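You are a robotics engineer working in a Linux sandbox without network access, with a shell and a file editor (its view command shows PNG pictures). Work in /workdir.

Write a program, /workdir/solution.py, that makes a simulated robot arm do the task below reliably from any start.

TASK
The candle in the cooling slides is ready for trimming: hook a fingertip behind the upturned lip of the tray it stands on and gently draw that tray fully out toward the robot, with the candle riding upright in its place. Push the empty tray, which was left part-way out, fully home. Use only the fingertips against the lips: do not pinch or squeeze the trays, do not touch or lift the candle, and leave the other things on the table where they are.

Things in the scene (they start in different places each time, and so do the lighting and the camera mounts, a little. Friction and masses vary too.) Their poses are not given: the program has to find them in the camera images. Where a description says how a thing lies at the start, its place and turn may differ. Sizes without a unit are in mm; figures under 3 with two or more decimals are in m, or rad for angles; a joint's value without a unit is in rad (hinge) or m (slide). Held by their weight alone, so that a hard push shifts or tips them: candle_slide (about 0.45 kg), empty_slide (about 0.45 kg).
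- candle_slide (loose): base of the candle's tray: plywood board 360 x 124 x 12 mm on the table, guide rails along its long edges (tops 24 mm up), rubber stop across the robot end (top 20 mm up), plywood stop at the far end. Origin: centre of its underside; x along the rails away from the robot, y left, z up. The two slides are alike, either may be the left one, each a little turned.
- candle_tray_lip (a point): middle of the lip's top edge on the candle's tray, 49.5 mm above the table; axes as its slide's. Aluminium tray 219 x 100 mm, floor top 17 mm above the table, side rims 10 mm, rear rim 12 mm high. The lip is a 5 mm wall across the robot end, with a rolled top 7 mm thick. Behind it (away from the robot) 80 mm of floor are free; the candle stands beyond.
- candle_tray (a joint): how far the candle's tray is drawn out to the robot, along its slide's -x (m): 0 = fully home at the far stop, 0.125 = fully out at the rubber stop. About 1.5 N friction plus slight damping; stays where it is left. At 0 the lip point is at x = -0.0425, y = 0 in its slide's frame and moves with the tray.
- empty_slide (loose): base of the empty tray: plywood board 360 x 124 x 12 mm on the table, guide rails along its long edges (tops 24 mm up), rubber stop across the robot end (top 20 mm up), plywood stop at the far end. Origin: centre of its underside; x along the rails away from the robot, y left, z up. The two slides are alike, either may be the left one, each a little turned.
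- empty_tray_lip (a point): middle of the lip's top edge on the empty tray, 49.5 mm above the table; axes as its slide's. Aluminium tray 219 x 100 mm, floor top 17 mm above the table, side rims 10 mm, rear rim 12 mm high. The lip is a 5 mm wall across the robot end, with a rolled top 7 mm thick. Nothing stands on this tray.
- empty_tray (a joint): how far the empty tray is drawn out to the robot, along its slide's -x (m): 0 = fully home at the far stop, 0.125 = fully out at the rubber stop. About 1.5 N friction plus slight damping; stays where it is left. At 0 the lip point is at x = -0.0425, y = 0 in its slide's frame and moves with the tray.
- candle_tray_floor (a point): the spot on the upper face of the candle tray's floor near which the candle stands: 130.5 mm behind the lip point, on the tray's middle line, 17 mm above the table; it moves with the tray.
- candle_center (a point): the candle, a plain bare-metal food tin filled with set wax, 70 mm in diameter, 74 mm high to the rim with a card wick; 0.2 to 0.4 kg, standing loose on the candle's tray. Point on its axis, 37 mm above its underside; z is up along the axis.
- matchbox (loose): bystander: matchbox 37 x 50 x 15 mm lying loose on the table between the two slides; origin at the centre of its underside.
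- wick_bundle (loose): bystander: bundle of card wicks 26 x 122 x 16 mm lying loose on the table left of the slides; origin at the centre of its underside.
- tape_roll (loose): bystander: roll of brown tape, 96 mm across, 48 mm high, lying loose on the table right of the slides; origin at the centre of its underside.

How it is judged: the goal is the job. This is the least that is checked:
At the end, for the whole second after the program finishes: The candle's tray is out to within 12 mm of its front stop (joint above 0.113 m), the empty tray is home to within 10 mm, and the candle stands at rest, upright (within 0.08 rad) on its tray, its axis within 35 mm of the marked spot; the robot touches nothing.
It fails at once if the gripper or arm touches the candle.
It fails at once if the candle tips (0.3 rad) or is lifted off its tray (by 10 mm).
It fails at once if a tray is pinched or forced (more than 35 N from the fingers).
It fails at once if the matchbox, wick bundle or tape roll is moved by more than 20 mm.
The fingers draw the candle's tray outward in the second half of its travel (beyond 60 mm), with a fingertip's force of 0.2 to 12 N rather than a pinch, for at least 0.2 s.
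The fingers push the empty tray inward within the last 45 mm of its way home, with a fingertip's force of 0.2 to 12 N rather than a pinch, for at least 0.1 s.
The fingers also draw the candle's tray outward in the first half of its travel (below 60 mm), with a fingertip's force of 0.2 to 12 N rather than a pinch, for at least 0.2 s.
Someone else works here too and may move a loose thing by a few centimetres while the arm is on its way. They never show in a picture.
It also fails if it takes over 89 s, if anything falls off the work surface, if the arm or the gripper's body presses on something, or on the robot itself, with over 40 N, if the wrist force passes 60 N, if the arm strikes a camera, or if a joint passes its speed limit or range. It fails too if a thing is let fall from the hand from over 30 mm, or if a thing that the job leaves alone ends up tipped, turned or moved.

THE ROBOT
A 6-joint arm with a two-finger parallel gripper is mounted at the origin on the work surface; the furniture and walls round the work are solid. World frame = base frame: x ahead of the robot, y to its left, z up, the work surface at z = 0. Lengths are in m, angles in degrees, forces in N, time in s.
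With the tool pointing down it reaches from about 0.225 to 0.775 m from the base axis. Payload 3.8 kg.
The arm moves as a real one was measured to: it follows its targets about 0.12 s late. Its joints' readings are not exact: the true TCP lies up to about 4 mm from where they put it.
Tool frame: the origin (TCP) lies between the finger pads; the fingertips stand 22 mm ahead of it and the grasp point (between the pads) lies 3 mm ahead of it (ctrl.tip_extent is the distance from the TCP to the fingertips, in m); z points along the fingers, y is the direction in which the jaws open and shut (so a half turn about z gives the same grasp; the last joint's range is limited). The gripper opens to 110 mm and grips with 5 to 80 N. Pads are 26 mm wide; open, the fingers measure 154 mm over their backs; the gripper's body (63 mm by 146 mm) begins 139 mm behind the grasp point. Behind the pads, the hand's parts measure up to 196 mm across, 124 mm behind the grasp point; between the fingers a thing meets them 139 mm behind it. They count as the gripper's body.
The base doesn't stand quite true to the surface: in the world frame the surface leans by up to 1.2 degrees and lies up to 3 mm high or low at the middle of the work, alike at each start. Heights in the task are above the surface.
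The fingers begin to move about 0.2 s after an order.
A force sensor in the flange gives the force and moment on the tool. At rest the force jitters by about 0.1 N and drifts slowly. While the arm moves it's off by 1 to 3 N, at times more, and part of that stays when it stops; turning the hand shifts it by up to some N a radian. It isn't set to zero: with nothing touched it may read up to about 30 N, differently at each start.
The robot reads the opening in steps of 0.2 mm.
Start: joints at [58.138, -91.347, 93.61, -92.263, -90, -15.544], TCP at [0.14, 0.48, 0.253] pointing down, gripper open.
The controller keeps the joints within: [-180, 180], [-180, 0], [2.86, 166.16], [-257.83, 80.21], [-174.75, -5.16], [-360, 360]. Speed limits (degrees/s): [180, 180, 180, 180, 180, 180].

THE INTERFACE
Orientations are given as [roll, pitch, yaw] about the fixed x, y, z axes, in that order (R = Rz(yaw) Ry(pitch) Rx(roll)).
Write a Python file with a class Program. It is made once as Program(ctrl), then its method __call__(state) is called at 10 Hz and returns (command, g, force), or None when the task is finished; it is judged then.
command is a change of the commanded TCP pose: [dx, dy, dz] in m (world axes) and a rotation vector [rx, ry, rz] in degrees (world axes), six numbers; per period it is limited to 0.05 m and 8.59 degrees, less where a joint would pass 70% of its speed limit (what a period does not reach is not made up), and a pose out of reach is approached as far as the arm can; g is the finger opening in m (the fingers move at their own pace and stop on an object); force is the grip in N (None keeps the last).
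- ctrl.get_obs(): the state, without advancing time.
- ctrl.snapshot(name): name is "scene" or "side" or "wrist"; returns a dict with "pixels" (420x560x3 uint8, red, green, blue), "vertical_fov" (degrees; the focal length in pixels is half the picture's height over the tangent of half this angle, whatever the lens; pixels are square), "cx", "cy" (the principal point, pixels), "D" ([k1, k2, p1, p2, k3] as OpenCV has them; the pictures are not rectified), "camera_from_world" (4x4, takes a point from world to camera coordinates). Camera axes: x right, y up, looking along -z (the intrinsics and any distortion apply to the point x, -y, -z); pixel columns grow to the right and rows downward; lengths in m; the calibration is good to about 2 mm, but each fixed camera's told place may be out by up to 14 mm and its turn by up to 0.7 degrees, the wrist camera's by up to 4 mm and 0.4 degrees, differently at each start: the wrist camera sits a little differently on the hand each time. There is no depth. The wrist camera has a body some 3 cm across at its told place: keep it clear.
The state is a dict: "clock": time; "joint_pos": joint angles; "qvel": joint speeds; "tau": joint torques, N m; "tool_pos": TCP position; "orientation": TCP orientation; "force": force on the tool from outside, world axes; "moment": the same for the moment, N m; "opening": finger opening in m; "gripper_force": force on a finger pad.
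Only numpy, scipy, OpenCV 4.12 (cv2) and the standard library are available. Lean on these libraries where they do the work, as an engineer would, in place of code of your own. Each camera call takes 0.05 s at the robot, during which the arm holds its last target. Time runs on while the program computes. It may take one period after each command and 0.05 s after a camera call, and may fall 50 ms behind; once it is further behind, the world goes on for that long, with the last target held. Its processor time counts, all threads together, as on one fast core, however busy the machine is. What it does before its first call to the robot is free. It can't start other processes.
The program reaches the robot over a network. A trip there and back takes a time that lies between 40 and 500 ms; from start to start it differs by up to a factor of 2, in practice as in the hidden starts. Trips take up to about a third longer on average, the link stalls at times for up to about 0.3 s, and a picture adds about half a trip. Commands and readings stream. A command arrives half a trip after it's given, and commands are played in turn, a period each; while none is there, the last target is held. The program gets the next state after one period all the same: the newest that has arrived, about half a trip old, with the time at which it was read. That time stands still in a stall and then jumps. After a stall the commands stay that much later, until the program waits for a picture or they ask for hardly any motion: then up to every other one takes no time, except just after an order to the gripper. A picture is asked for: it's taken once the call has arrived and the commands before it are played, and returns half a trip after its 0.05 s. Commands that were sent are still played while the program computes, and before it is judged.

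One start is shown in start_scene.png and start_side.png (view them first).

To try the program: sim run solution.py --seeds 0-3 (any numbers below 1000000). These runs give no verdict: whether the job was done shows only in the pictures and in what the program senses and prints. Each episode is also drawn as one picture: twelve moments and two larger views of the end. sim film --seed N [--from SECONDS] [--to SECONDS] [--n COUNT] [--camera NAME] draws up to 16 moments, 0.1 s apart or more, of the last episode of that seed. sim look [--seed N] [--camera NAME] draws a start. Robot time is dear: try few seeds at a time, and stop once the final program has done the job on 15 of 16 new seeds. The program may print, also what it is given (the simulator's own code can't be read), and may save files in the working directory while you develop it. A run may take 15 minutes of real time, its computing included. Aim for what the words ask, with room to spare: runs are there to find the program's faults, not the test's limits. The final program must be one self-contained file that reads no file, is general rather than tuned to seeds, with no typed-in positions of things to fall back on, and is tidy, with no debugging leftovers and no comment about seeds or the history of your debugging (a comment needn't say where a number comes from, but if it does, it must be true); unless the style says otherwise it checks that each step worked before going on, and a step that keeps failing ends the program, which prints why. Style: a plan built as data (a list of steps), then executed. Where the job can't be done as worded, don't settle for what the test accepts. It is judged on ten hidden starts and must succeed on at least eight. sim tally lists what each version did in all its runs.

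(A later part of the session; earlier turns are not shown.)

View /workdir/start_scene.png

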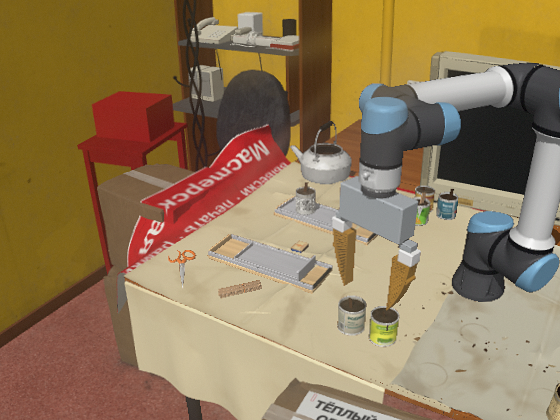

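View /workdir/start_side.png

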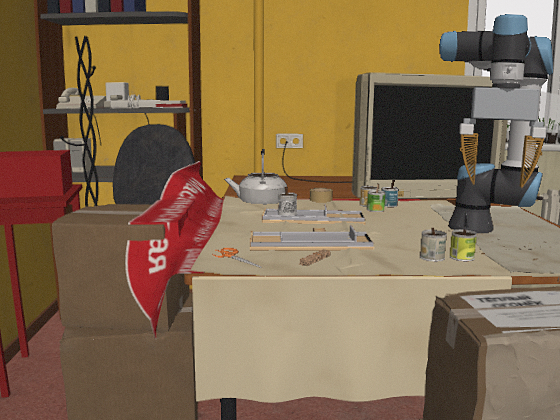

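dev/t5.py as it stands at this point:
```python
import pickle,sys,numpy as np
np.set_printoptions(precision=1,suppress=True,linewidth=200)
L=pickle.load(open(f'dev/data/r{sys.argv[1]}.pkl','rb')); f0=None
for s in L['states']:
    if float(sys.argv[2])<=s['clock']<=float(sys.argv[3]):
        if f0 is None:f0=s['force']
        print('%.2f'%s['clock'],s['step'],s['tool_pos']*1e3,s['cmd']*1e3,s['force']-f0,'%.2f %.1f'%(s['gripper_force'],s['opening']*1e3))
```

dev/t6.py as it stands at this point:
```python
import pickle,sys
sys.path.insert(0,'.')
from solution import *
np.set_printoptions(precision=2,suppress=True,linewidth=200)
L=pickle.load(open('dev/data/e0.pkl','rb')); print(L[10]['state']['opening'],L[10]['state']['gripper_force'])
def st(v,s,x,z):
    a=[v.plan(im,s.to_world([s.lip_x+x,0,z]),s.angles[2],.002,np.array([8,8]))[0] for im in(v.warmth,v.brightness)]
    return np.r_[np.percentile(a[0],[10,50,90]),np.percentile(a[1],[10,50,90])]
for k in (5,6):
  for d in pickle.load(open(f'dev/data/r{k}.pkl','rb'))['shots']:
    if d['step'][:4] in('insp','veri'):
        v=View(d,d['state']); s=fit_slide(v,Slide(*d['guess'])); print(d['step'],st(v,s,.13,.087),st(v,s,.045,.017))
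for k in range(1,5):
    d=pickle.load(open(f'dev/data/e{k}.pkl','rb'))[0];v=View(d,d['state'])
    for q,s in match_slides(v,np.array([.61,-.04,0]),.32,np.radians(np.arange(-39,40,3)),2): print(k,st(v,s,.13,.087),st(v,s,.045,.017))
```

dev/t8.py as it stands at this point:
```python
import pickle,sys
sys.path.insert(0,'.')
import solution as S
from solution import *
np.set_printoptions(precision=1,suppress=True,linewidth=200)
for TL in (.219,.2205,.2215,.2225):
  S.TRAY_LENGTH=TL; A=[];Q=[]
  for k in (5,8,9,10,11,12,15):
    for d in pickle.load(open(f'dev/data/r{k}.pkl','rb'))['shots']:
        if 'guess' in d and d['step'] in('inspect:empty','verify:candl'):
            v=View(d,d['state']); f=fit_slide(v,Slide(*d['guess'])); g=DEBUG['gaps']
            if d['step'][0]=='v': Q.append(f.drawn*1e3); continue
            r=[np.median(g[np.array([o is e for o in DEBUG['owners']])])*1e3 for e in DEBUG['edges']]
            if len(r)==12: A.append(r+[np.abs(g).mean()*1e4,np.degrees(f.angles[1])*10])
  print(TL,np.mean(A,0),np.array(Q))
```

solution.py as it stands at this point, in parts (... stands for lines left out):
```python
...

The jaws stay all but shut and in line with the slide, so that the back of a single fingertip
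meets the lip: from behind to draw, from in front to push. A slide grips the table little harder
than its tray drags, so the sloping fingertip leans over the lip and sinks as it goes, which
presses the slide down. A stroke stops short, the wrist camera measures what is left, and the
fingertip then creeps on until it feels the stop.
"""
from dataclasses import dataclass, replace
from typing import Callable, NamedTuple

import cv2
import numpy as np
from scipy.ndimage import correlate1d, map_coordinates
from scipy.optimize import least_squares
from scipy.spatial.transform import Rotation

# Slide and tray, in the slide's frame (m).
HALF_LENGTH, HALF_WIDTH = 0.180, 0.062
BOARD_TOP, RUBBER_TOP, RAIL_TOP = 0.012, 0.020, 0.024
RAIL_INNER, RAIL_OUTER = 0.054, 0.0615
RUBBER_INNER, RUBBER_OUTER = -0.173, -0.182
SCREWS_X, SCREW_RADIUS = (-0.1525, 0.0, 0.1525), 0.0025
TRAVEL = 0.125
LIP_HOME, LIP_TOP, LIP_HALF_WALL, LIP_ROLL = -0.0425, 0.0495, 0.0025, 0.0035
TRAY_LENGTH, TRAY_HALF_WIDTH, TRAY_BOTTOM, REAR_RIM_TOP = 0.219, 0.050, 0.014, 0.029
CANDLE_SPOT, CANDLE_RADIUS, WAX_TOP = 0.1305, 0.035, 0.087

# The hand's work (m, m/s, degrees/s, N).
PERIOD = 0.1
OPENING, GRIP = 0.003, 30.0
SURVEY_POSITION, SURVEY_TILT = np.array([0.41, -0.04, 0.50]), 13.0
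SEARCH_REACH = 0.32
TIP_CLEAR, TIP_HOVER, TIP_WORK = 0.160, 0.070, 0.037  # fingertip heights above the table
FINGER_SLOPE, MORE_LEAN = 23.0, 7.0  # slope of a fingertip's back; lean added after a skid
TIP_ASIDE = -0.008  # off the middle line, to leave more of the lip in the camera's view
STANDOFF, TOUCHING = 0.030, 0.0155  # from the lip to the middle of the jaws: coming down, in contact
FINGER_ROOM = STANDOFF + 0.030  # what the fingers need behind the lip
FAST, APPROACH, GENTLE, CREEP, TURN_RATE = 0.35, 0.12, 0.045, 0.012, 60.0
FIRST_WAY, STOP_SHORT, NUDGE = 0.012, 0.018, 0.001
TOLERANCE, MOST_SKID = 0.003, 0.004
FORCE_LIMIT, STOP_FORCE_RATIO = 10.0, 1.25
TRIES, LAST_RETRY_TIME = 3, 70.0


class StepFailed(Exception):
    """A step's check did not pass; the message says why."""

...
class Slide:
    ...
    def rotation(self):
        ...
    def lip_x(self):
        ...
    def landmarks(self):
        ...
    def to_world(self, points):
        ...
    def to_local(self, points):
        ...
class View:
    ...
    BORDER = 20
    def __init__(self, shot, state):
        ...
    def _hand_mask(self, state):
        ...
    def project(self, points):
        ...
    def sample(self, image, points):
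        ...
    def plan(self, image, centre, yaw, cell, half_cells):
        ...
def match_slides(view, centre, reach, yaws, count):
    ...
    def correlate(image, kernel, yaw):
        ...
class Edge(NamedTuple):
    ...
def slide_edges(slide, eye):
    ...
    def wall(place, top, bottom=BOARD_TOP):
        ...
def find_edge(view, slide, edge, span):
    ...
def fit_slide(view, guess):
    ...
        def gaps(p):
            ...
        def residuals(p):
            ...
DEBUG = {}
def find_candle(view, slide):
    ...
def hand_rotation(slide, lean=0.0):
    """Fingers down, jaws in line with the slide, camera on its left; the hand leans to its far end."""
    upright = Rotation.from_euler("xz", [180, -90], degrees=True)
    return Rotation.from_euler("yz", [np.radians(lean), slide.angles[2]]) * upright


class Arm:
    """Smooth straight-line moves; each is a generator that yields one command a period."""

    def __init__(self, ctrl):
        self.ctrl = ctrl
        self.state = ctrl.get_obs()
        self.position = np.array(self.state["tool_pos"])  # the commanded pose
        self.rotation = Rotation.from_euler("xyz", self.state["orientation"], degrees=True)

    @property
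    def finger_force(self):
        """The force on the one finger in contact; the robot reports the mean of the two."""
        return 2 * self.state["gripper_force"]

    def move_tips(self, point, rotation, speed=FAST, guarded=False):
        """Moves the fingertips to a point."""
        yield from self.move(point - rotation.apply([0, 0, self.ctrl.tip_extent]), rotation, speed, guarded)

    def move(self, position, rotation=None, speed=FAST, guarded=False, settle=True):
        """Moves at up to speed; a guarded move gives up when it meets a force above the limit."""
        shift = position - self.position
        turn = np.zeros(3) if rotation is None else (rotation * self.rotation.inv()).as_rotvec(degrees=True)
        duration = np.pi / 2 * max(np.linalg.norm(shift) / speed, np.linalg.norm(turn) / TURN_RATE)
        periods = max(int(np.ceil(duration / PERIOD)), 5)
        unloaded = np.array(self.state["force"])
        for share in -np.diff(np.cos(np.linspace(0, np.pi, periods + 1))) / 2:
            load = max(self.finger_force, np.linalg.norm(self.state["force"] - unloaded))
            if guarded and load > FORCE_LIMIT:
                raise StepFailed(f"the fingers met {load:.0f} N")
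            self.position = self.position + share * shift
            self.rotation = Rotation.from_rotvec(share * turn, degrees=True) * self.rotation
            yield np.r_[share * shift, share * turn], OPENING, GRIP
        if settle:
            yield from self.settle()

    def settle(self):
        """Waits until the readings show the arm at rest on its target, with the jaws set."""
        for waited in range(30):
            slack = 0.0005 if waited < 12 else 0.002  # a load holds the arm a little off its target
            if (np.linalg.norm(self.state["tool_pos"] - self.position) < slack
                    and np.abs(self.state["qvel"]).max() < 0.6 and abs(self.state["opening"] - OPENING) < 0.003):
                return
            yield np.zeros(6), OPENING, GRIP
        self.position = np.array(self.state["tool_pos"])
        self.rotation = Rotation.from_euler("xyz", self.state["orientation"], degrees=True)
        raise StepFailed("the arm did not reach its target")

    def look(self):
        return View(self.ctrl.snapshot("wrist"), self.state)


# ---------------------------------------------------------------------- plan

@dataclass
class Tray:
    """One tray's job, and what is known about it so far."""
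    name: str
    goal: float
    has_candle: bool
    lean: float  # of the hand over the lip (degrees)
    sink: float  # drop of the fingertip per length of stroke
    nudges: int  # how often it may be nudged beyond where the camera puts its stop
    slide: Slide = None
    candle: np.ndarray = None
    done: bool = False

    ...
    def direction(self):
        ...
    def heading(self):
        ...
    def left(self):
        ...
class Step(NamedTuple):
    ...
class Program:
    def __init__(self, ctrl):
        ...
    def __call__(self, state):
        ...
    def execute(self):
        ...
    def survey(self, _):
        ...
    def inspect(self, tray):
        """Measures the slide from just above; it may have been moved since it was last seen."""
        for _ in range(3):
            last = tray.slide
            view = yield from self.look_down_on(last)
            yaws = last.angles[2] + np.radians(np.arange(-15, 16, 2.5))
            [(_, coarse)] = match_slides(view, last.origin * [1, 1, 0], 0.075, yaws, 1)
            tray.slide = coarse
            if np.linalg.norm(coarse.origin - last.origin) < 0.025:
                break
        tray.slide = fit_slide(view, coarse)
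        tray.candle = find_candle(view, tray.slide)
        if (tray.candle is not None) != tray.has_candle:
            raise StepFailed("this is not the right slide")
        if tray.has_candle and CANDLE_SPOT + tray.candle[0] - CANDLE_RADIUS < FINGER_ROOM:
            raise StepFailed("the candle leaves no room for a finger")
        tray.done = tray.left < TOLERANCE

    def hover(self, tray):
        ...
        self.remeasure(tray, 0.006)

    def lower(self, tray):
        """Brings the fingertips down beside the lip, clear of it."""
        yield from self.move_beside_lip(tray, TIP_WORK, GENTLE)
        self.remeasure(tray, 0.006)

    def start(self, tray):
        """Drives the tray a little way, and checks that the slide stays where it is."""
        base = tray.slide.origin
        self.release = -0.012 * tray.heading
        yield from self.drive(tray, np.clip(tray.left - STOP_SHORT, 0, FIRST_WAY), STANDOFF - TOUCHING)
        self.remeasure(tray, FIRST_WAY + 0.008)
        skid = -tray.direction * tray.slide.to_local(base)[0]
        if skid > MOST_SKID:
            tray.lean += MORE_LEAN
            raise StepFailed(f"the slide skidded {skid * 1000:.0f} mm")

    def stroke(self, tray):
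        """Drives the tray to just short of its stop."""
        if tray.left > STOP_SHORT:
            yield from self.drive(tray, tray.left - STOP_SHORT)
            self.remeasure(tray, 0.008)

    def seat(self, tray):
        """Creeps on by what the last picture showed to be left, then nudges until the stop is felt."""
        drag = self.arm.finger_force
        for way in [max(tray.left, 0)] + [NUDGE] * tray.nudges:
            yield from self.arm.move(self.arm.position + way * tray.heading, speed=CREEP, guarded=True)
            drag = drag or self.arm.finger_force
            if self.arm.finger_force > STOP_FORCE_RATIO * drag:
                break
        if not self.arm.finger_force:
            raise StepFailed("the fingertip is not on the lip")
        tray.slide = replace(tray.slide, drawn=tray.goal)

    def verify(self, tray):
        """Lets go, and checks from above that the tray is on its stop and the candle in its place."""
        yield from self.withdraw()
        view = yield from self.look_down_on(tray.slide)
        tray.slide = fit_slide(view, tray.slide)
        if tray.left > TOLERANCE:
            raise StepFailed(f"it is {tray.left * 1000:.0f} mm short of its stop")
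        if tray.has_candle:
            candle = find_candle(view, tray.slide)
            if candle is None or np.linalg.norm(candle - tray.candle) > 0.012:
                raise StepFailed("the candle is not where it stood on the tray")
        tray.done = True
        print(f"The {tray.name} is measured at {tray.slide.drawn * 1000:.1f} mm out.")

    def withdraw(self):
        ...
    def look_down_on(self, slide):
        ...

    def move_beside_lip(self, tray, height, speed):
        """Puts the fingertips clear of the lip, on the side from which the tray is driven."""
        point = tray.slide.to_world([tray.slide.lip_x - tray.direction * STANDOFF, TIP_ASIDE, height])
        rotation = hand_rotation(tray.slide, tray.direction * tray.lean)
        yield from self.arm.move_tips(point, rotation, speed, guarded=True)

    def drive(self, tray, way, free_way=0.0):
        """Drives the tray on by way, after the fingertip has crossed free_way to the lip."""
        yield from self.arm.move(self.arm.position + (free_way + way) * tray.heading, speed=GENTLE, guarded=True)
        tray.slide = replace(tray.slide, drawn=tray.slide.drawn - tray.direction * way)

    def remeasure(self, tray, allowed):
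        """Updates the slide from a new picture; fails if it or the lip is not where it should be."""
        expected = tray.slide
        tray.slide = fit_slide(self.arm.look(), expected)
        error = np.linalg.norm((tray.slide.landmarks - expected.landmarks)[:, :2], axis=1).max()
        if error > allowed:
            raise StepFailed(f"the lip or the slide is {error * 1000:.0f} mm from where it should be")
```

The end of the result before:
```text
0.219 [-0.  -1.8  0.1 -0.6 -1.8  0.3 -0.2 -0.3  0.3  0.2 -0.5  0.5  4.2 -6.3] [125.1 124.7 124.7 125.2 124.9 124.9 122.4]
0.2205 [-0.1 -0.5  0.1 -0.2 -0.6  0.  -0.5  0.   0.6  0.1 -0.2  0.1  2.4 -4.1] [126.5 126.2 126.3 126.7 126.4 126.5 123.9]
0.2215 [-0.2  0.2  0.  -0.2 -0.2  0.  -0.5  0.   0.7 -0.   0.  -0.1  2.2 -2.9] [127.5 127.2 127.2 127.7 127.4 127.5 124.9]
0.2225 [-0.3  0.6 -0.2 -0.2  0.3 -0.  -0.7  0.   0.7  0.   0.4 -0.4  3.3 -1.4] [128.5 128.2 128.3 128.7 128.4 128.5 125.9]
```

```bash
cd /workdir; python3 - <<'E'
import re
s=open('solution.py').read()
def rep(a,b):
    global s
    assert s.count(a)==1,(s.count(a),a); s=s.replace(a,b)
s=re.sub(r'(?m)^ *DEBUG.*\n','',s)
rep("# Slide and tray, in the slide's frame (m).","# Slide and tray as they show in the wrist camera, in the slide's frame (m).")
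rep("TRAVEL = 0.125","TRAVEL = 0.127  # from stop to stop; nominally 0.125")
rep("TRAY_LENGTH, TRAY_HALF_WIDTH, TRAY_BOTTOM, REAR_RIM_TOP = 0.219, 0.050, 0.014, 0.029","TRAY_LENGTH, TRAY_BOTTOM, REAR_RIM_TOP = 0.2213, 0.014, 0.029")
rep('''STANDOFF, TOUCHING = 0.030, 0.0155  # from the lip to the middle of the jaws: coming down, in contact
FINGER_ROOM = STANDOFF + 0.030  # what the fingers need behind the lip
''','''LIP_GAP = 0.014  # between fingertip and lip on the way down
FINGER_ROOM = 0.058  # what the fingers need behind the lip
''')
rep("FIRST_WAY, STOP_SHORT, NUDGE = 0.012, 0.018, 0.001","FIRST_WAY, STOP_SHORT, NUDGE, MOST_NUDGES = 0.012, 0.018, 0.001, 2")
rep("    nudges: int  # how often it may be nudged beyond where the camera puts its stop\n","    touching: float  # from the lip to the point between the fingertips, when in contact\n")
rep("nudges=6","touching=0.012");rep("nudges=2","touching=0.021");rep("tray.nudges","MOST_NUDGES")
rep("    done: bool = False\n","    drag: list = field(default_factory=list)  # finger forces felt while it slid\n    done: bool = False\n")
rep("import dataclass, replace","import dataclass, field, replace")
rep('''        point = tray.slide.to_world([tray.slide.lip_x - tray.direction * STANDOFF, TIP_ASIDE, height])
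''','''        x = tray.slide.lip_x - tray.direction * (tray.touching + LIP_GAP)
        point = tray.slide.to_world([x, TIP_ASIDE, height])
''')
a=s.index("    def start"); b=s.index("    def verify")
s=s[:a]+'''    def start(self, tray):
        """Meets the lip, drives the tray a little way, and checks that the slide stays where it is."""
        base = tray.slide.origin
        self.release = -LIP_GAP * tray.heading
        tray.drag.clear()
        yield from self.drive(tray, np.clip(tray.left - STOP_SHORT, 0, FIRST_WAY), LIP_GAP)
        for _ in range(4):
            if not tray.drag:
                yield from self.drive(tray, 0.0, 2 * NUDGE)
        if not tray.drag:
            raise StepFailed("the fingertip did not meet the lip")
        self.remeasure(tray, FIRST_WAY)
        skid = -tray.direction * tray.slide.to_local(base)[0]
        if skid > MOST_SKID:
            tray.lean += MORE_LEAN
            raise StepFailed(f"the slide skidded {skid * 1000:.0f} mm")

    def stroke(self, tray):
        """Drives the tray to just short of its stop."""
        if tray.left > STOP_SHORT:
            yield from self.drive(tray, tray.left - STOP_SHORT)
            self.remeasure(tray, 0.008)

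    def seat(self, tray):
        """Creeps on by what the last picture showed to be left, then nudges until the stop is felt."""
        stop_force = STOP_FORCE_RATIO * np.median(tray.drag)
        for way in [max(tray.left, 0)] + [NUDGE] * MOST_NUDGES:
            yield from self.drive(tray, way, speed=CREEP)
            if self.arm.finger_force > stop_force:
                break
        if self.arm.finger_force < CONTACT_FORCE:
            raise StepFailed("the fingertip has lost the lip")

'''+s[b:]
rep("FORCE_LIMIT, STOP_FORCE_RATIO = 10.0, 1.25","CONTACT_FORCE, FORCE_LIMIT, STOP_FORCE_RATIO = 0.2, 10.0, 1.25")
rep("def drive(self, tray, way, free_way=0.0):","def drive(self, tray, way, free_way=0.0, speed=GENTLE):")
rep('''        yield from self.arm.move(self.arm.position + (free_way + way) * tray.heading, speed=GENTLE, guarded=True)
''','''        target = self.arm.position + (free_way + way) * tray.heading
        for command in self.arm.move(target, speed=speed, guarded=True):
            yield command
            if self.arm.finger_force > CONTACT_FORCE:
                tray.drag.append(self.arm.finger_force)
''')
rep('''        view = yield from self.look_down_on(tray.slide)
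        tray.slide = fit_slide(view, tray.slide)
''','''        expected = tray.slide
        view = yield from self.look_down_on(expected)
        tray.slide = fit_slide(view, expected)
''')
rep('''        print(f"The {tray.name} is measured at {tray.slide.drawn * 1000:.1f} mm out.")''','''        shift = np.linalg.norm((tray.slide.origin - tray.first_origin)[:2])
        print(f"The {tray.name} is {abs(tray.left) * 1000:.1f} mm from its stop; it slid at "
              f"{np.median(tray.drag):.1f} N and its slide shifted {shift * 1000:.1f} mm.")''')
rep('''        expected = tray.slide
        view = yield from self.look_down_on(expected)
        tray.slide = fit_slide(view, expected)
''','''        view = yield from self.look_down_on(tray.slide)
        tray.slide = fit_slide(view, tray.slide)
''')
rep("    candle: np.ndarray = None\n","    first_origin: np.ndarray = None  # of the slide, and the candle's offset, when inspected\n    candle: np.ndarray = None\n")
rep("        tray.candle = find_candle(view, tray.slide)\n","        tray.first_origin, tray.candle = tray.slide.origin, find_candle(view, tray.slide)\n")
open('solution.py','w').write(s)
m=open('dev/mk.py').read()
m=m.replace("s+='''","""s=s.replace("    agreeing = group","    DEBUG.update(edges=edges, owners=owners, gaps=gaps(p), seen=seen, slide=slide)\\n    agreeing = group").replace("        if counts and","        DEBUG[name] = (int(np.count_nonzero(agreeing == name)), int(sum(counts)))\\n        if counts and").replace("    return (np.add(corner","    DEBUG.update(filled=filled)\\n    return (np.add(corner")+'\\nDEBUG={}\\n'
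open('/workdir/dev/dbg.py','w').write(s)
s+='''""",1)
open('dev/mk.py','w').write(m)
E
sed -i 's/from solution import/from dev.dbg import/; s/import solution as S/import dev.dbg as S/' dev/t[3-8].py; python3 dev/mk.py; python3 -m pyflakes solution.py 2>/dev/null; sim run dev/logged.py --seeds 7-10 | grep -v drawn
```

```text
seed 7: ran (42.37 s, 0.47 s of it while the program computed)
  peaks (forces smoothed over 0.04 s; joint_speed as a share of its limit): {'wrist_N': 4.88, 'joint_speed': 0.33}
  printed:
    0.0 survey [match 0.81 [559. 110.] -6 0.61 [ 552. -130.] -6 ]3.3 inspect:candl [match 0.72 [ 552. -130.] -4 ]   fit [ 551.2 -130.2   -6.2] [ 0.3  -0.33 -4.36] q 3.4 (exp 6.0) [(112, 112), (61, 61), (31, 31)]
    6.9 hover:candl    fit [ 550.6 -130.7   -4.7] [ 0.48 -0.46 -4.29] q 3.3 (exp 3.4) [(71, 77), (58, 58), (16, 16)]
    9.3 lower:candl    fit [ 550.5 -130.6   -4.1] [ 0.49 -0.44 -4.28] q 3.5 (exp 3.3) [(60, 61), (52, 55), (14, 14)]
    11.3 start:candl    fit [ 550.4 -130.4   -4.8] [ 0.55 -0.33 -4.31] q 17.2 (exp 15.5) [(54, 54), (45, 46), (11, 11)]
    13.2 stroke:candl    fit [ 551.8 -130.1   -3.7] [ 0.56 -0.31 -4.32] q 110.8 (exp 109.0) [(29, 29), (27, 28), (12, 12)]
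    17.2 seat:candl 20.8 verify:candl    fit [ 550.4 -129.9   -6.3] [ 0.62 -0.61 -4.35] q 127.1 (exp 128.0) [(110, 110), (30, 30), (31, 31)]
    The candle's tray is 0.1 mm from its stop; it slid at 2.1 N and its slide shifted 0.8 mm.
    23.3 inspect:empty [match 0.86 [562. 110.] -6 ]   fit [561.2 110.5  -2.2] [ 0.39 -0.39 -5.95] q 69.4 (exp 75.0) [(108, 108), (61, 61), (62, 62)]
    25.3 hover:empty    fit [561.9 110.6  -0.4] [ 0.46 -0.37 -5.81] q 69.2 (exp 69.4) [(31, 31), (27, 27), (17, 17)]
    28.1 lower:empty    fit [562.  110.7   0.2] [ 0.5  -0.37 -5.73] q 69.4 (exp 69.2) [(29, 29), (25, 25), (13, 13)]
    30.0 start:empty    fit [561.5 110.6   0.1] [ 0.57 -0.4  -5.77] q 60.1 (exp 57.4) [(35, 35), (30, 30), (10, 10)]
    31.8 stroke:empty    fit [561.  110.6   0.3] [ 0.65 -0.43 -5.73] q 16.1 (exp 18.0) [(44, 45), (38, 38), (10, 10)]
    34.0 seat:empty 38.1 verify:empty    fit [564.  110.4  -2. ] [ 0.68 -0.44 -5.89] q 0.5 (exp -2.0) [(114, 114), (61, 61), (31, 31)]
    The empty tray is 0.5 mm from its stop; it slid at 2.9 N and its slide shifted 2.8 mm.
    Done: the candle's tray is out and the empty tray is home.
    log 17 max finger 4.43
seed 8: ran (48.08 s, 0.51 s of it while the program computed)
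  peaks (forces smoothed over 0.04 s; joint_speed as a share of its limit): {'wrist_N': 4.98, 'joint_speed': 0.33}
  printed:
    0.0 survey [match 0.84 [ 650. -153.] 18 0.62 [598. 158.] 6 ]3.3 inspect:candl [match 0.58 [601. 158.] 6 ]   fit [601.  158.   -0.9] [ 0.32 -0.38  4.9 ] q 1.3 (exp 3.0) [(111, 114), (61, 61), (31, 31)]
    7.4 hover:candl    fit [599.8 157.4   0.4] [ 0.59 -0.65  4.9 ] q 1.6 (exp 1.3) [(66, 77), (57, 58), (16, 16)]
    10.0 lower:candl    fit [599.4 157.3   0.9] [ 0.6  -0.75  4.9 ] q 1.3 (exp 1.6) [(60, 62), (52, 55), (14, 14)]
    12.3 start:candl    fit [599.5 157.3   0.9] [ 0.67 -0.78  4.92] q 14.6 (exp 13.3) [(53, 56), (46, 46), (11, 11)]
    14.2 stroke:candl    fit [600.9 156.8   1.8] [ 0.67 -0.72  4.92] q 111.2 (exp 109.0) [(30, 30), (27, 27), (11, 11)]
    18.6 seat:candl 23.7 verify:candl    fit [598.9 157.9  -0.7] [ 0.71 -1.04  4.88] q 127.1 (exp 129.0) [(112, 112), (30, 30), (31, 31)]
    The candle's tray is 0.1 mm from its stop; it slid at 2.0 N and its slide shifted 2.0 mm.
    26.3 inspect:empty [match 0.79 [ 656. -151.] 18 ]   fit [ 654.  -152.4   -5.6] [ 0.17 -0.69 18.61] q 83.4 (exp 87.0) [(103, 106), (61, 61), (62, 62)]
    29.0 hover:empty    fit [ 654.5 -153.5   -3.4] [ 0.22 -0.65 18.6 ] q 83.3 (exp 83.4) [(29, 29), (24, 24), (17, 17)]
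    32.1 lower:empty    fit [ 654.5 -153.5   -3. ] [ 0.24 -0.68 18.61] q 83.5 (exp 83.3) [(27, 27), (22, 22), (13, 13)]
    34.2 start:empty    fit [ 655.5 -152.8   -3.1] [ 0.31 -0.74 18.72] q 75.8 (exp 71.5) [(30, 30), (26, 26), (11, 11)]
    36.1 stroke:empty    fit [ 654.4 -152.9   -3.3] [ 0.47 -0.79 18.66] q 15.7 (exp 18.0) [(43, 44), (38, 38), (11, 11)]
    39.0 seat:empty 43.4 verify:empty    fit [ 657.3 -151.1   -5.1] [ 0.55 -0.96 18.62] q -0.3 (exp -2.0) [(114, 114), (61, 61), (31, 31)]
    The empty tray is 0.3 mm from its stop; it slid at 2.6 N and its slide shifted 3.6 mm.
    Done: the candle's tray is out and the empty tray is home.
    log 20 max finger 15.16
seed 9: ran (45.63 s, 0.53 s of it while the program computed)
  peaks (forces smoothed over 0.04 s; joint_speed as a share of its limit): {'wrist_N': 6.08, 'joint_speed': 0.33}
  printed:
    0.0 survey [match 0.65 [669. 117.] 6 0.56 [ 614. -103.] 6 ]3.3 inspect:candl [match 0.67 [ 616. -100.] 6 ]   fit [612.4 -99.6  -4.2] [ 0.31 -0.38  4.91] q 5.8 (exp 12.0) [(110, 110), (61, 61), (31, 31)]
    7.3 hover:candl    fit [ 611.8 -100.9   -3.2] [ 0.54 -0.64  4.96] q 5.8 (exp 5.8) [(69, 75), (57, 58), (15, 15)]
    9.8 lower:candl    fit [ 611.6 -101.    -2.9] [ 0.75 -0.65  4.99] q 5.7 (exp 5.8) [(60, 60), (53, 55), (14, 14)]
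    12.0 start:candl    fit [ 611.8 -101.    -3.4] [ 0.91 -0.53  4.97] q 16.1 (exp 17.7) [(55, 55), (44, 46), (11, 11)]
    13.9 stroke:candl    fit [ 613.  -100.9   -2.4] [ 0.91 -0.48  4.94] q 111.4 (exp 109.0) [(30, 30), (26, 26), (11, 11)]
    18.0 seat:candl 22.5 verify:candl    fit [611.6 -99.6  -4.3] [ 0.94 -0.73  4.96] q 127.0 (exp 128.0) [(110, 110), (30, 30), (31, 31)]
    The candle's tray is 0.0 mm from its stop; it slid at 2.2 N and its slide shifted 0.9 mm.
    25.2 inspect:empty [match 0.72 [668. 120.] 8 ]   fit [665.6 121.2  -0.4] [ 0.45 -0.59  7.33] q 91.2 (exp 102.0) [(106, 106), (61, 61), (62, 62)]
    27.4 hover:empty    fit [666.6 119.9   1. ] [ 0.5  -0.56  7.43] q 91.0 (exp 91.2) [(27, 27), (24, 24), (17, 17)]
    30.5 lower:empty    fit [666.5 119.6   1.1] [ 0.53 -0.56  7.4 ] q 91.2 (exp 91.0) [(25, 25), (19, 19), (13, 13)]
    32.7 start:empty    fit [666.4 119.7   1.2] [ 0.59 -0.61  7.4 ] q 79.2 (exp 79.2) [(29, 29), (25, 25), (11, 11)]
    34.6 stroke:empty    fit [665.5 119.8   1. ] [ 0.85 -0.67  7.42] q 15.9 (exp 18.0) [(44, 44), (37, 37), (11, 11)]
    37.6 seat:empty 41.1 verify:empty    fit [666.3 121.3  -0.3] [ 0.9  -0.63  7.31] q 0.4 (exp -1.0) [(114, 114), (61, 61), (31, 31)]
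    The empty tray is 0.4 mm from its stop; it slid at 3.2 N and its slide shifted 0.7 mm.
    Done: the candle's tray is out and the empty tray is home.
    log 19 max finger 5.80
seed 10: ran (46.45 s, 0.51 s of it while the program computed)
  peaks (forces smoothed over 0.04 s; joint_speed as a share of its limit): {'wrist_N': 7.78, 'joint_speed': 0.33}
  printed:
    0.0 survey [match 0.82 [ 622. -196.] 0 0.68 [584.  26.] -6 ]3.4 inspect:candl [match 0.76 [583.  23.] -6 ]   fit [581.4  22.6  -6.5] [ 0.32 -0.14 -5.77] q 5.1 (exp 9.0) [(111, 112), (61, 61), (31, 31)]
    7.3 hover:candl    fit [581.1  22.   -4.8] [ 0.57 -0.25 -5.71] q 5.3 (exp 5.1) [(75, 75), (56, 58), (15, 15)]
    9.8 lower:candl    fit [581.3  22.   -4.3] [ 0.7  -0.19 -5.67] q 5.3 (exp 5.3) [(60, 60), (53, 55), (14, 14)]
    11.8 start:candl    fit [581.4  22.1  -5.1] [ 0.83 -0.04 -5.71] q 22.9 (exp 17.3) [(55, 55), (46, 46), (12, 12)]
    13.8 stroke:candl    fit [582.5  22.1  -4.6] [ 0.84 -0.   -5.75] q 109.7 (exp 109.0) [(31, 32), (29, 29), (12, 12)]
    17.7 seat:candl 24.4 verify:candl    fit [581.4  22.8  -6.2] [ 0.9  -0.21 -5.77] q 127.4 (exp 129.0) [(112, 112), (30, 30), (31, 31)]
    The candle's tray is 0.4 mm from its stop; it slid at 2.3 N and its slide shifted 0.3 mm.
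    27.0 inspect:empty [match 0.77 [ 625. -205.] 2 ]   fit [ 621.9 -203.8   -9.3] [ 0.28 -0.32  1.38] q 84.2 (exp 93.0) [(100, 100), (61, 61), (62, 62)]
    29.3 hover:empty    fit [ 622.8 -204.    -7.1] [ 0.32 -0.27  1.5 ] q 84.2 (exp 84.2) [(27, 27), (24, 24), (17, 17)]
    32.2 lower:empty    fit [ 622.9 -204.    -6.5] [ 0.35 -0.27  1.51] q 84.3 (exp 84.2) [(26, 26), (22, 22), (13, 13)]
    34.3 start:empty    fit [ 622.6 -203.9   -6.7] [ 0.4  -0.29  1.53] q 75.3 (exp 72.3) [(30, 30), (27, 27), (11, 11)]
    36.1 stroke:empty    fit [ 622.5 -204.1   -6.6] [ 0.59 -0.35  1.47] q 17.9 (exp 18.0) [(43, 44), (38, 38), (10, 10)]
    39.0 seat:empty 42.0 verify:empty    fit [ 623.8 -203.5   -9.3] [ 0.65 -0.29  1.32] q 0.6 (exp 0.0) [(114, 114), (61, 61), (31, 31)]
    The empty tray is 0.6 mm from its stop; it slid at 3.2 N and its slide shifted 1.9 mm.
    Done: the candle's tray is out and the empty tray is home.
    log 18 max finger 5.75
4 run
```

```bash
cd /workdir; python3 dev/t5.py 20 34 44.2; python3 dev/t5.py 17 34.5 38.6 | awk 'NR%2'; python3 - <<'E'
import pickle,numpy as np
for k in range(13,21):
    L=pickle.load(open(f'dev/data/r{k}.pkl','rb'))['states']; t=sorted(L,key=lambda s:-s['gripper_force'])[:4]; print(k,[(s['step'],round(s['clock'],1),round(2*s['gripper_force'],1)) for s in t])
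E
```

```text
34.01 lower:empty [ 509.3 -211.    54.1] [ 509.4 -211.    53.1] [0. 0. 0.] 0.00 3.0
34.10 lower:empty [ 509.4 -211.    53.3] [ 509.4 -211.    53.1] [-0.1  0.5 -0.5] 0.00 3.0
34.19 start:empty [ 509.4 -211.    53.1] [ 510.1 -210.8   53. ] [-0.1  0.4 -0.4] 0.00 3.0
34.77 start:empty [ 509.4 -211.    53.1] [ 512.1 -210.1   52.8] [-0.   0.4 -0.2] 0.00 3.0
34.88 start:empty [ 509.4 -211.    53.1] [ 515.1 -209.1   52.4] [-0.2  0.7 -0.3] 0.00 3.0
34.98 start:empty [ 509.4 -211.    53.1] [ 518.8 -207.8   52. ] [-0.1  0.6 -0.2] 0.00 3.0
35.09 start:empty [ 509.7 -210.9   53.1] [ 522.7 -206.5   51.6] [-0.2  0.7  0.1] 0.00 3.0
35.18 start:empty [ 510.2 -210.7   53. ] [ 526.4 -205.3   51.2] [-0.5  0.6 -0.1] 0.00 3.0
35.28 start:empty [ 511.9 -210.2   52.8] [ 529.4 -204.2   50.8] [-0.3  0.6  0.4] 0.00 3.0
35.40 start:empty [ 515.2 -209.1   52.4] [ 531.3 -203.6   50.6] [-0.5  0.5  0.2] 0.00 3.0
35.47 start:empty [ 517.5 -208.3   52.1] [ 532.  -203.4   50.5] [-0.4  0.8 -0.2] 0.00 3.0
35.55 start:empty [ 520.6 -207.2   51.8] [ 532.  -203.4   50.5] [ 0.3  0.1 -0. ] 0.00 3.0
35.70 start:empty [ 526.  -205.5   51.2] [ 532.  -203.4   50.5] [-1.8  0.3  0.9] 1.34 3.0
35.78 start:empty [ 528.5 -204.6   51. ] [ 532.  -203.4   50.5] [-1.2  0.3  2.9] 1.80 3.0
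35.87 start:empty [ 530.4 -204.1   50.9] [ 532.  -203.4   50.5] [-1.4  0.2  3. ] 1.97 3.0
35.98 start:empty [ 531.7 -203.6   50.7] [ 532.  -203.4   50.5] [-1.4  0.4  3.3] 1.99 3.0
36.08 stroke:empty [ 531.9 -203.6   50.7] [ 532.4 -203.2   50.5] [-1.7  0.4  3.5] 2.03 3.0
36.67 stroke:empty [ 532.  -203.5   50.7] [ 533.4 -202.9   50.4] [-1.6  0.2  3.7] 2.01 3.0
36.76 stroke:empty [ 532.  -203.6   50.8] [ 535.1 -202.3   50.2] [-1.6  0.6  3.3] 2.01 3.0
36.86 stroke:empty [ 532.  -203.5   50.7] [ 537.3 -201.6   49.9] [-1.8  0.6  3.4] 2.01 3.0
36.96 stroke:empty [ 532.1 -203.5   50.7] [ 540.1 -200.6   49.6] [-1.6  0.4  3.8] 2.04 3.0
37.07 stroke:empty [ 532.6 -203.4   50.7] [ 543.4 -199.5   49.2] [-1.6  0.3  3.6] 2.11 3.0
37.15 stroke:empty [ 533.4 -203.1   50.6] [ 547.1 -198.2   48.8] [-1.6  0.2  3.5] 2.02 3.0
37.27 stroke:empty [ 535.1 -202.5   50.4] [ 551.  -196.9   48.4] [-2.  -0.1  3.5] 2.19 3.0
37.38 stroke:empty [ 536.8 -201.9   50.3] [ 555.1 -195.5   47.9] [-1.9  0.3  4. ] 2.18 3.0
37.44 stroke:empty [ 538.  -201.6   50.1] [ 559.2 -194.1   47.4] [-1.8 -0.   3.5] 2.04 3.0
37.57 stroke:empty [ 541.4 -200.4   49.6] [ 563.3 -192.7   47. ] [-1.7  0.5  1.9] 0.90 3.0
37.66 stroke:empty [ 544.6 -199.3   49.3] [ 567.2 -191.4   46.5] [-2.1  0.6  2.8] 1.71 3.0
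37.77 stroke:empty [ 548.6 -197.9   48.8] [ 570.9 -190.2   46.1] [-2.4  0.4  2.6] 1.67 3.0
37.88 stroke:empty [ 552.9 -196.5   48.4] [ 574.2 -189.    45.8] [-1.9 -0.5  2.7] 1.68 3.0
37.98 stroke:empty [ 557.  -195.1   47.9] [ 577.  -188.1   45.4] [-1.9  0.2  2.3] 1.68 3.0
38.02 stroke:empty [ 559.1 -194.4   47.6] [ 579.2 -187.3   45.2] [-1.5  0.1  2.8] 1.67 3.0
38.11 stroke:empty [ 562.4 -193.2   47.3] [ 580.9 -186.8   45. ] [-1.9  0.3  3.2] 1.66 3.0
38.26 stroke:empty [ 568.3 -191.2   46.6] [ 581.9 -186.4   44.9] [-2.   0.   2.6] 1.62 3.0
38.38 stroke:empty [ 572.3 -189.9   46.1] [ 582.3 -186.3   44.8] [-1.4 -0.   2.8] 1.56 3.0
38.41 stroke:empty [ 573.4 -189.5   46. ] [ 582.3 -186.3   44.8] [-1.5 -0.4  3.2] 1.55 3.0
38.56 stroke:empty [ 577.5 -188.1   45.5] [ 582.3 -186.3   44.8] [-1.1 -0.1  1.4] 1.47 3.0
38.62 stroke:empty [ 578.8 -187.6   45.4] [ 582.3 -186.3   44.8] [-1.5  0.1  2.8] 1.43 3.0
38.77 stroke:empty [ 581.1 -186.8   45.1] [ 582.3 -186.3   44.8] [-1.2  0.1  1.7] 1.34 3.0
38.83 stroke:empty [ 581.7 -186.6   45. ] [ 582.3 -186.3   44.8] [-1.4  0.1  2.1] 1.31 3.0
38.95 seat:empty [ 582.1 -186.5   45. ] [ 582.4 -186.3   44.8] [-1.9 -0.1  2. ] 1.32 3.0
39.57 seat:empty [ 582.2 -186.5   45. ] [ 582.6 -186.2   44.8] [-1.6  0.2  2.1] 1.31 3.0
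39.69 seat:empty [ 582.2 -186.5   45. ] [ 583.1 -186.    44.7] [-1.7 -0.   2.2] 1.31 3.0
39.79 seat:empty [ 582.2 -186.5   45. ] [ 583.7 -185.8   44.7] [-1.7 -0.2  2.2] 1.31 3.0
39.80 seat:empty [ 582.2 -186.5   45. ] [ 584.5 -185.5   44.6] [-1.7 -0.1  2.1] 1.31 3.0
39.99 seat:empty [ 582.3 -186.5   45. ] [ 585.4 -185.2   44.5] [-1.6  0.1  2. ] 1.33 3.0
40.08 seat:empty [ 582.5 -186.4   44.9] [ 586.4 -184.9   44.4] [-1.3 -0.3  1.8] 1.36 3.0
40.18 seat:empty [ 582.6 -186.3   44.9] [ 587.4 -184.5   44.3] [-1.6 -0.3  2. ] 1.29 3.0
40.26 seat:empty [ 582.9 -186.2   44.9] [ 588.5 -184.2   44.1] [-1.4 -0.3  2.1] 1.33 3.0
40.38 seat:empty [ 583.5 -186.    44.8] [ 589.7 -183.8   44. ] [-1.9 -0.1  2. ] 1.32 3.0
40.49 seat:empty [ 584.3 -185.8   44.7] [ 590.8 -183.4   43.9] [-1.7  0.1  1.9] 1.34 3.0
40.59 seat:empty [ 585.1 -185.4   44.6] [ 591.8 -183.    43.8] [-1.8  0.1  1.7] 1.28 3.0
40.68 seat:empty [ 586.  -185.1   44.5] [ 592.8 -182.7   43.7] [-1.6 -0.   1.8] 1.20 3.0
40.77 seat:empty [ 587.  -184.8   44.4] [ 593.7 -182.4   43.6] [-1.3 -0.2  1.3] 1.20 3.0
40.88 seat:empty [ 588.  -184.5   44.3] [ 594.5 -182.2   43.5] [-1.2  0.1  1.4] 1.16 3.0
40.98 seat:empty [ 589.2 -184.    44.2] [ 595.1 -181.9   43.4] [-1.2  0.   1.1] 1.13 3.0
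41.05 seat:empty [ 590.  -183.8   44. ] [ 595.6 -181.8   43.4] [-1.8  0.4  1.1] 1.11 3.0
41.17 seat:empty [ 591.3 -183.3   43.9] [ 595.8 -181.7   43.3] [-1.9  0.1  1.3] 1.11 3.0
41.29 seat:empty [ 592.5 -182.9   43.7] [ 595.9 -181.7   43.3] [-1.9  0.   0.2] 1.02 3.0
41.38 seat:empty [ 593.3 -182.6   43.6] [ 595.9 -181.7   43.3] [-1.8 -0.1 -0. ] 0.82 3.0
41.48 seat:empty [ 594.1 -182.4   43.5] [ 595.9 -181.7   43.3] [-3.2  2.1  9.2] 7.58 3.0
41.55 seat:empty [ 594.7 -182.1   43.5] [ 595.9 -181.7   43.3] [-0.6  0.6 -0.8] 0.20 3.0
41.69 seat:empty [ 595.3 -181.9   43.4] [ 595.9 -181.7   43.3] [-1.8  0.4 -0.1] 0.83 3.0
41.77 seat:empty [ 595.6 -181.9   43.4] [ 596.  -181.6   43.3] [-2.1  0.5  0.5] 0.91 3.0
41.88 seat:empty [ 595.8 -181.8   43.3] [ 596.2 -181.6   43.3] [-1.8  0.2  0.3] 0.93 3.0
41.97 seat:empty [ 595.8 -181.8   43.4] [ 596.5 -181.5   43.2] [-2.   0.5  0.4] 0.93 3.0
42.09 seat:empty [ 595.8 -181.8   43.3] [ 596.7 -181.4   43.2] [-2.   0.3  0.4] 0.93 3.0
42.18 seat:empty [ 595.8 -181.8   43.3] [ 596.8 -181.4   43.2] [-2.5  0.2  0.4] 0.93 3.0
42.27 seat:empty [ 595.9 -181.7   43.3] [ 596.8 -181.4   43.2] [-2.1  0.1  0.4] 0.94 3.0
42.39 seat:empty [ 596.1 -181.7   43.3] [ 596.8 -181.4   43.2] [-2.2  0.5  0.4] 0.97 3.0
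42.48 seat:empty [ 596.3 -181.6   43.3] [ 596.8 -181.4   43.2] [-1.4 -0.1  0.6] 0.98 3.0
42.57 seat:empty [ 596.5 -181.6   43.3] [ 596.9 -181.3   43.2] [-1.7  0.   0.7] 1.01 3.0
42.64 seat:empty [ 596.6 -181.6   43.3] [ 597.1 -181.3   43.2] [-1.6 -0.1  0.5] 1.03 3.0
42.74 seat:empty [ 596.7 -181.5   43.3] [ 597.4 -181.2   43.2] [-1.5 -0.2  0.8] 1.04 3.0
42.77 seat:empty [ 596.7 -181.5   43.3] [ 597.6 -181.1   43.1] [-1.7  0.1  0.9] 1.04 3.0
42.98 seat:empty [ 596.7 -181.5   43.3] [ 597.7 -181.1   43.1] [-1.6  0.1  0.9] 1.04 3.0
43.08 seat:empty [ 596.7 -181.5   43.2] [ 597.7 -181.1   43.1] [-1.8  0.2  0.9] 1.04 3.0
43.19 seat:empty [ 596.8 -181.4   43.3] [ 597.7 -181.1   43.1] [-1.6  0.1  1.2] 1.06 3.0
43.27 seat:empty [ 596.9 -181.4   43.2] [ 597.7 -181.1   43.1] [-1.6 -0.   1. ] 1.08 3.0
43.38 seat:empty [ 597.2 -181.3   43.2] [ 597.7 -181.1   43.1] [-1.6 -0.2  1. ] 1.13 3.0
43.44 verify:empty [ 597.4 -181.3   43.2] [ 596.5 -181.5   43.3] [-1.5 -0.1  0.9] 1.15 3.0
43.59 verify:empty [ 597.6 -181.2   43.2] [ 593.5 -182.5   43.6] [-1.7 -0.1  1.2] 1.17 3.0
43.69 verify:empty [ 597.6 -181.2   43.2] [ 589.7 -183.8   44. ] [-1.7  0.1  1. ] 1.17 3.0
43.79 verify:empty [ 597.5 -181.2   43.2] [ 586.6 -184.8   44.4] [-1.8 -0.1  1.2] 1.17 3.0
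43.89 verify:empty [ 597.5 -181.2   43.2] [ 585.5 -185.2   44.5] [-1.6  0.1  1.1] 1.14 3.0
43.96 verify:empty [ 597.2 -181.3   43.2] [ 585.5 -185.2   48.7] [-1.   0.   0.7] 0.76 3.0
44.05 verify:empty [ 595.9 -181.7   43.3] [ 585.5 -185.2   60.6] [ 0.3  1.1 -0.6] 0.00 3.0
44.17 verify:empty [ 592.2 -182.9   43.7] [ 585.5 -185.2   78.9] [-0.3  1.4 -0.1] 0.00 3.0
34.56 seat:empty [482.2 110.5  50. ] [482.7 110.4  49.8] [0. 0. 0.] 1.43 3.0
34.77 seat:empty [482.2 110.5  50. ] [483.7 110.3  49.7] [ 0.1 -0.1  0.2] 1.44 3.0
34.97 seat:empty [482.5 110.5  49.9] [485.3 110.2  49.5] [-0.2 -0.2  0.2] 1.52 3.0
35.17 seat:empty [483.5 110.4  49.9] [487.4 110.   49.3] [ 0.  -0.5 -0.2] 1.48 3.0
35.36 seat:empty [484.9 110.2  49.6] [489.7 109.7  49. ] [-0.1 -0.7  0.3] 1.54 3.0
35.52 seat:empty [486.5 110.   49.5] [491.9 109.5  48.8] [-0.2 -0.4 -0.2] 1.44 3.0
35.77 seat:empty [489.2 109.8  49.2] [494.  109.3  48.6] [-0.3 -0.1 -0.4] 1.39 3.0
35.97 seat:empty [491.5 109.6  48.9] [495.6 109.1  48.4] [-0.4  0.1 -1.2] 1.34 3.0
36.17 seat:empty [493.5 109.4  48.7] [496.6 109.   48.3] [ 0.3 -0.2 -0.5] 1.29 3.0
36.37 seat:empty [495.1 109.2  48.5] [497.  109.   48.2] [ 0.2  0.2 -1. ] 1.24 3.0
36.57 seat:empty [496.3 109.1  48.4] [497.  109.   48.2] [-0.5 -0.3 -0.6] 1.38 3.0
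36.74 seat:empty [496.8 109.   48.3] [497.3 109.   48.2] [-0.4 -0.1 -0.5] 1.48 3.0
36.97 seat:empty [496.9 109.   48.3] [497.8 108.9  48.1] [-0.8 -0.  -0.1] 1.50 3.0
37.14 seat:empty [497.  109.   48.2] [497.9 108.9  48.1] [-0.3 -0.  -0.2] 1.53 3.0
37.37 seat:empty [497.6 109.   48.2] [498.  108.9  48.1] [ 0.1 -0.1 -0.5] 1.40 3.0
37.57 seat:empty [497.8 108.9  48.2] [498.5 108.9  48. ] [-0.3  0.1 -0.4] 1.44 3.0
37.77 seat:empty [497.8 108.9  48.2] [498.8 108.8  48. ] [-0.   0.3 -0.5] 1.45 3.0
37.97 seat:empty [498.3 108.9  48.1] [498.8 108.8  48. ] [-0.3  0.1 -0.7] 1.40 3.0
38.16 verify:empty [498.6 108.9  48.1] [494.4 109.3  48.5] [-0.2 -0.  -1.1] 1.26 3.0
38.36 verify:empty [498.7 108.9  48.1] [487.3 110.   49.3] [-0.2  0.3 -0.7] 1.34 3.0
38.53 verify:empty [496.8 109.   48.3] [486.  110.1  53.5] [ 2.   0.  -2.9] 0.00 3.0
13 [('seat:candl', 22.6, 3.6), ('seat:candl', 22.7, 3.6), ('seat:candl', 22.5, 3.6), ('seat:candl', 22.8, 3.6)]
14 [('seat:candl', 23.0, 4.0), ('seat:candl', 23.1, 3.8), ('seat:candl', 23.2, 3.7), ('seat:candl', 23.9, 3.5)]
15 [('stroke:empty', 32.1, 5.0), ('stroke:empty', 32.0, 4.9), ('verify:empty', 35.9, 4.9), ('verify:empty', 35.8, 4.7)]
16 [('seat:empty', 39.0, 3.7), ('seat:empty', 38.9, 3.6), ('seat:empty', 38.8, 3.5), ('seat:empty', 38.6, 3.5)]
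17 [('stroke:empty', 32.7, 4.4), ('stroke:empty', 32.6, 4.1), ('stroke:empty', 32.5, 4.1), ('stroke:empty', 31.8, 4.1)]
18 [('seat:empty', 41.3, 5.7), ('seat:empty', 41.2, 5.4), ('verify:empty', 42.1, 5.1), ('verify:empty', 42.1, 5.1)]
19 [('verify:empty', 41.1, 5.8), ('verify:empty', 41.1, 5.5), ('stroke:empty', 35.9, 5.0), ('stroke:empty', 35.8, 4.9)]
20 [('seat:empty', 41.5, 15.2), ('stroke:empty', 37.3, 4.4), ('stroke:empty', 37.4, 4.4), ('stroke:empty', 37.1, 4.2)]
```

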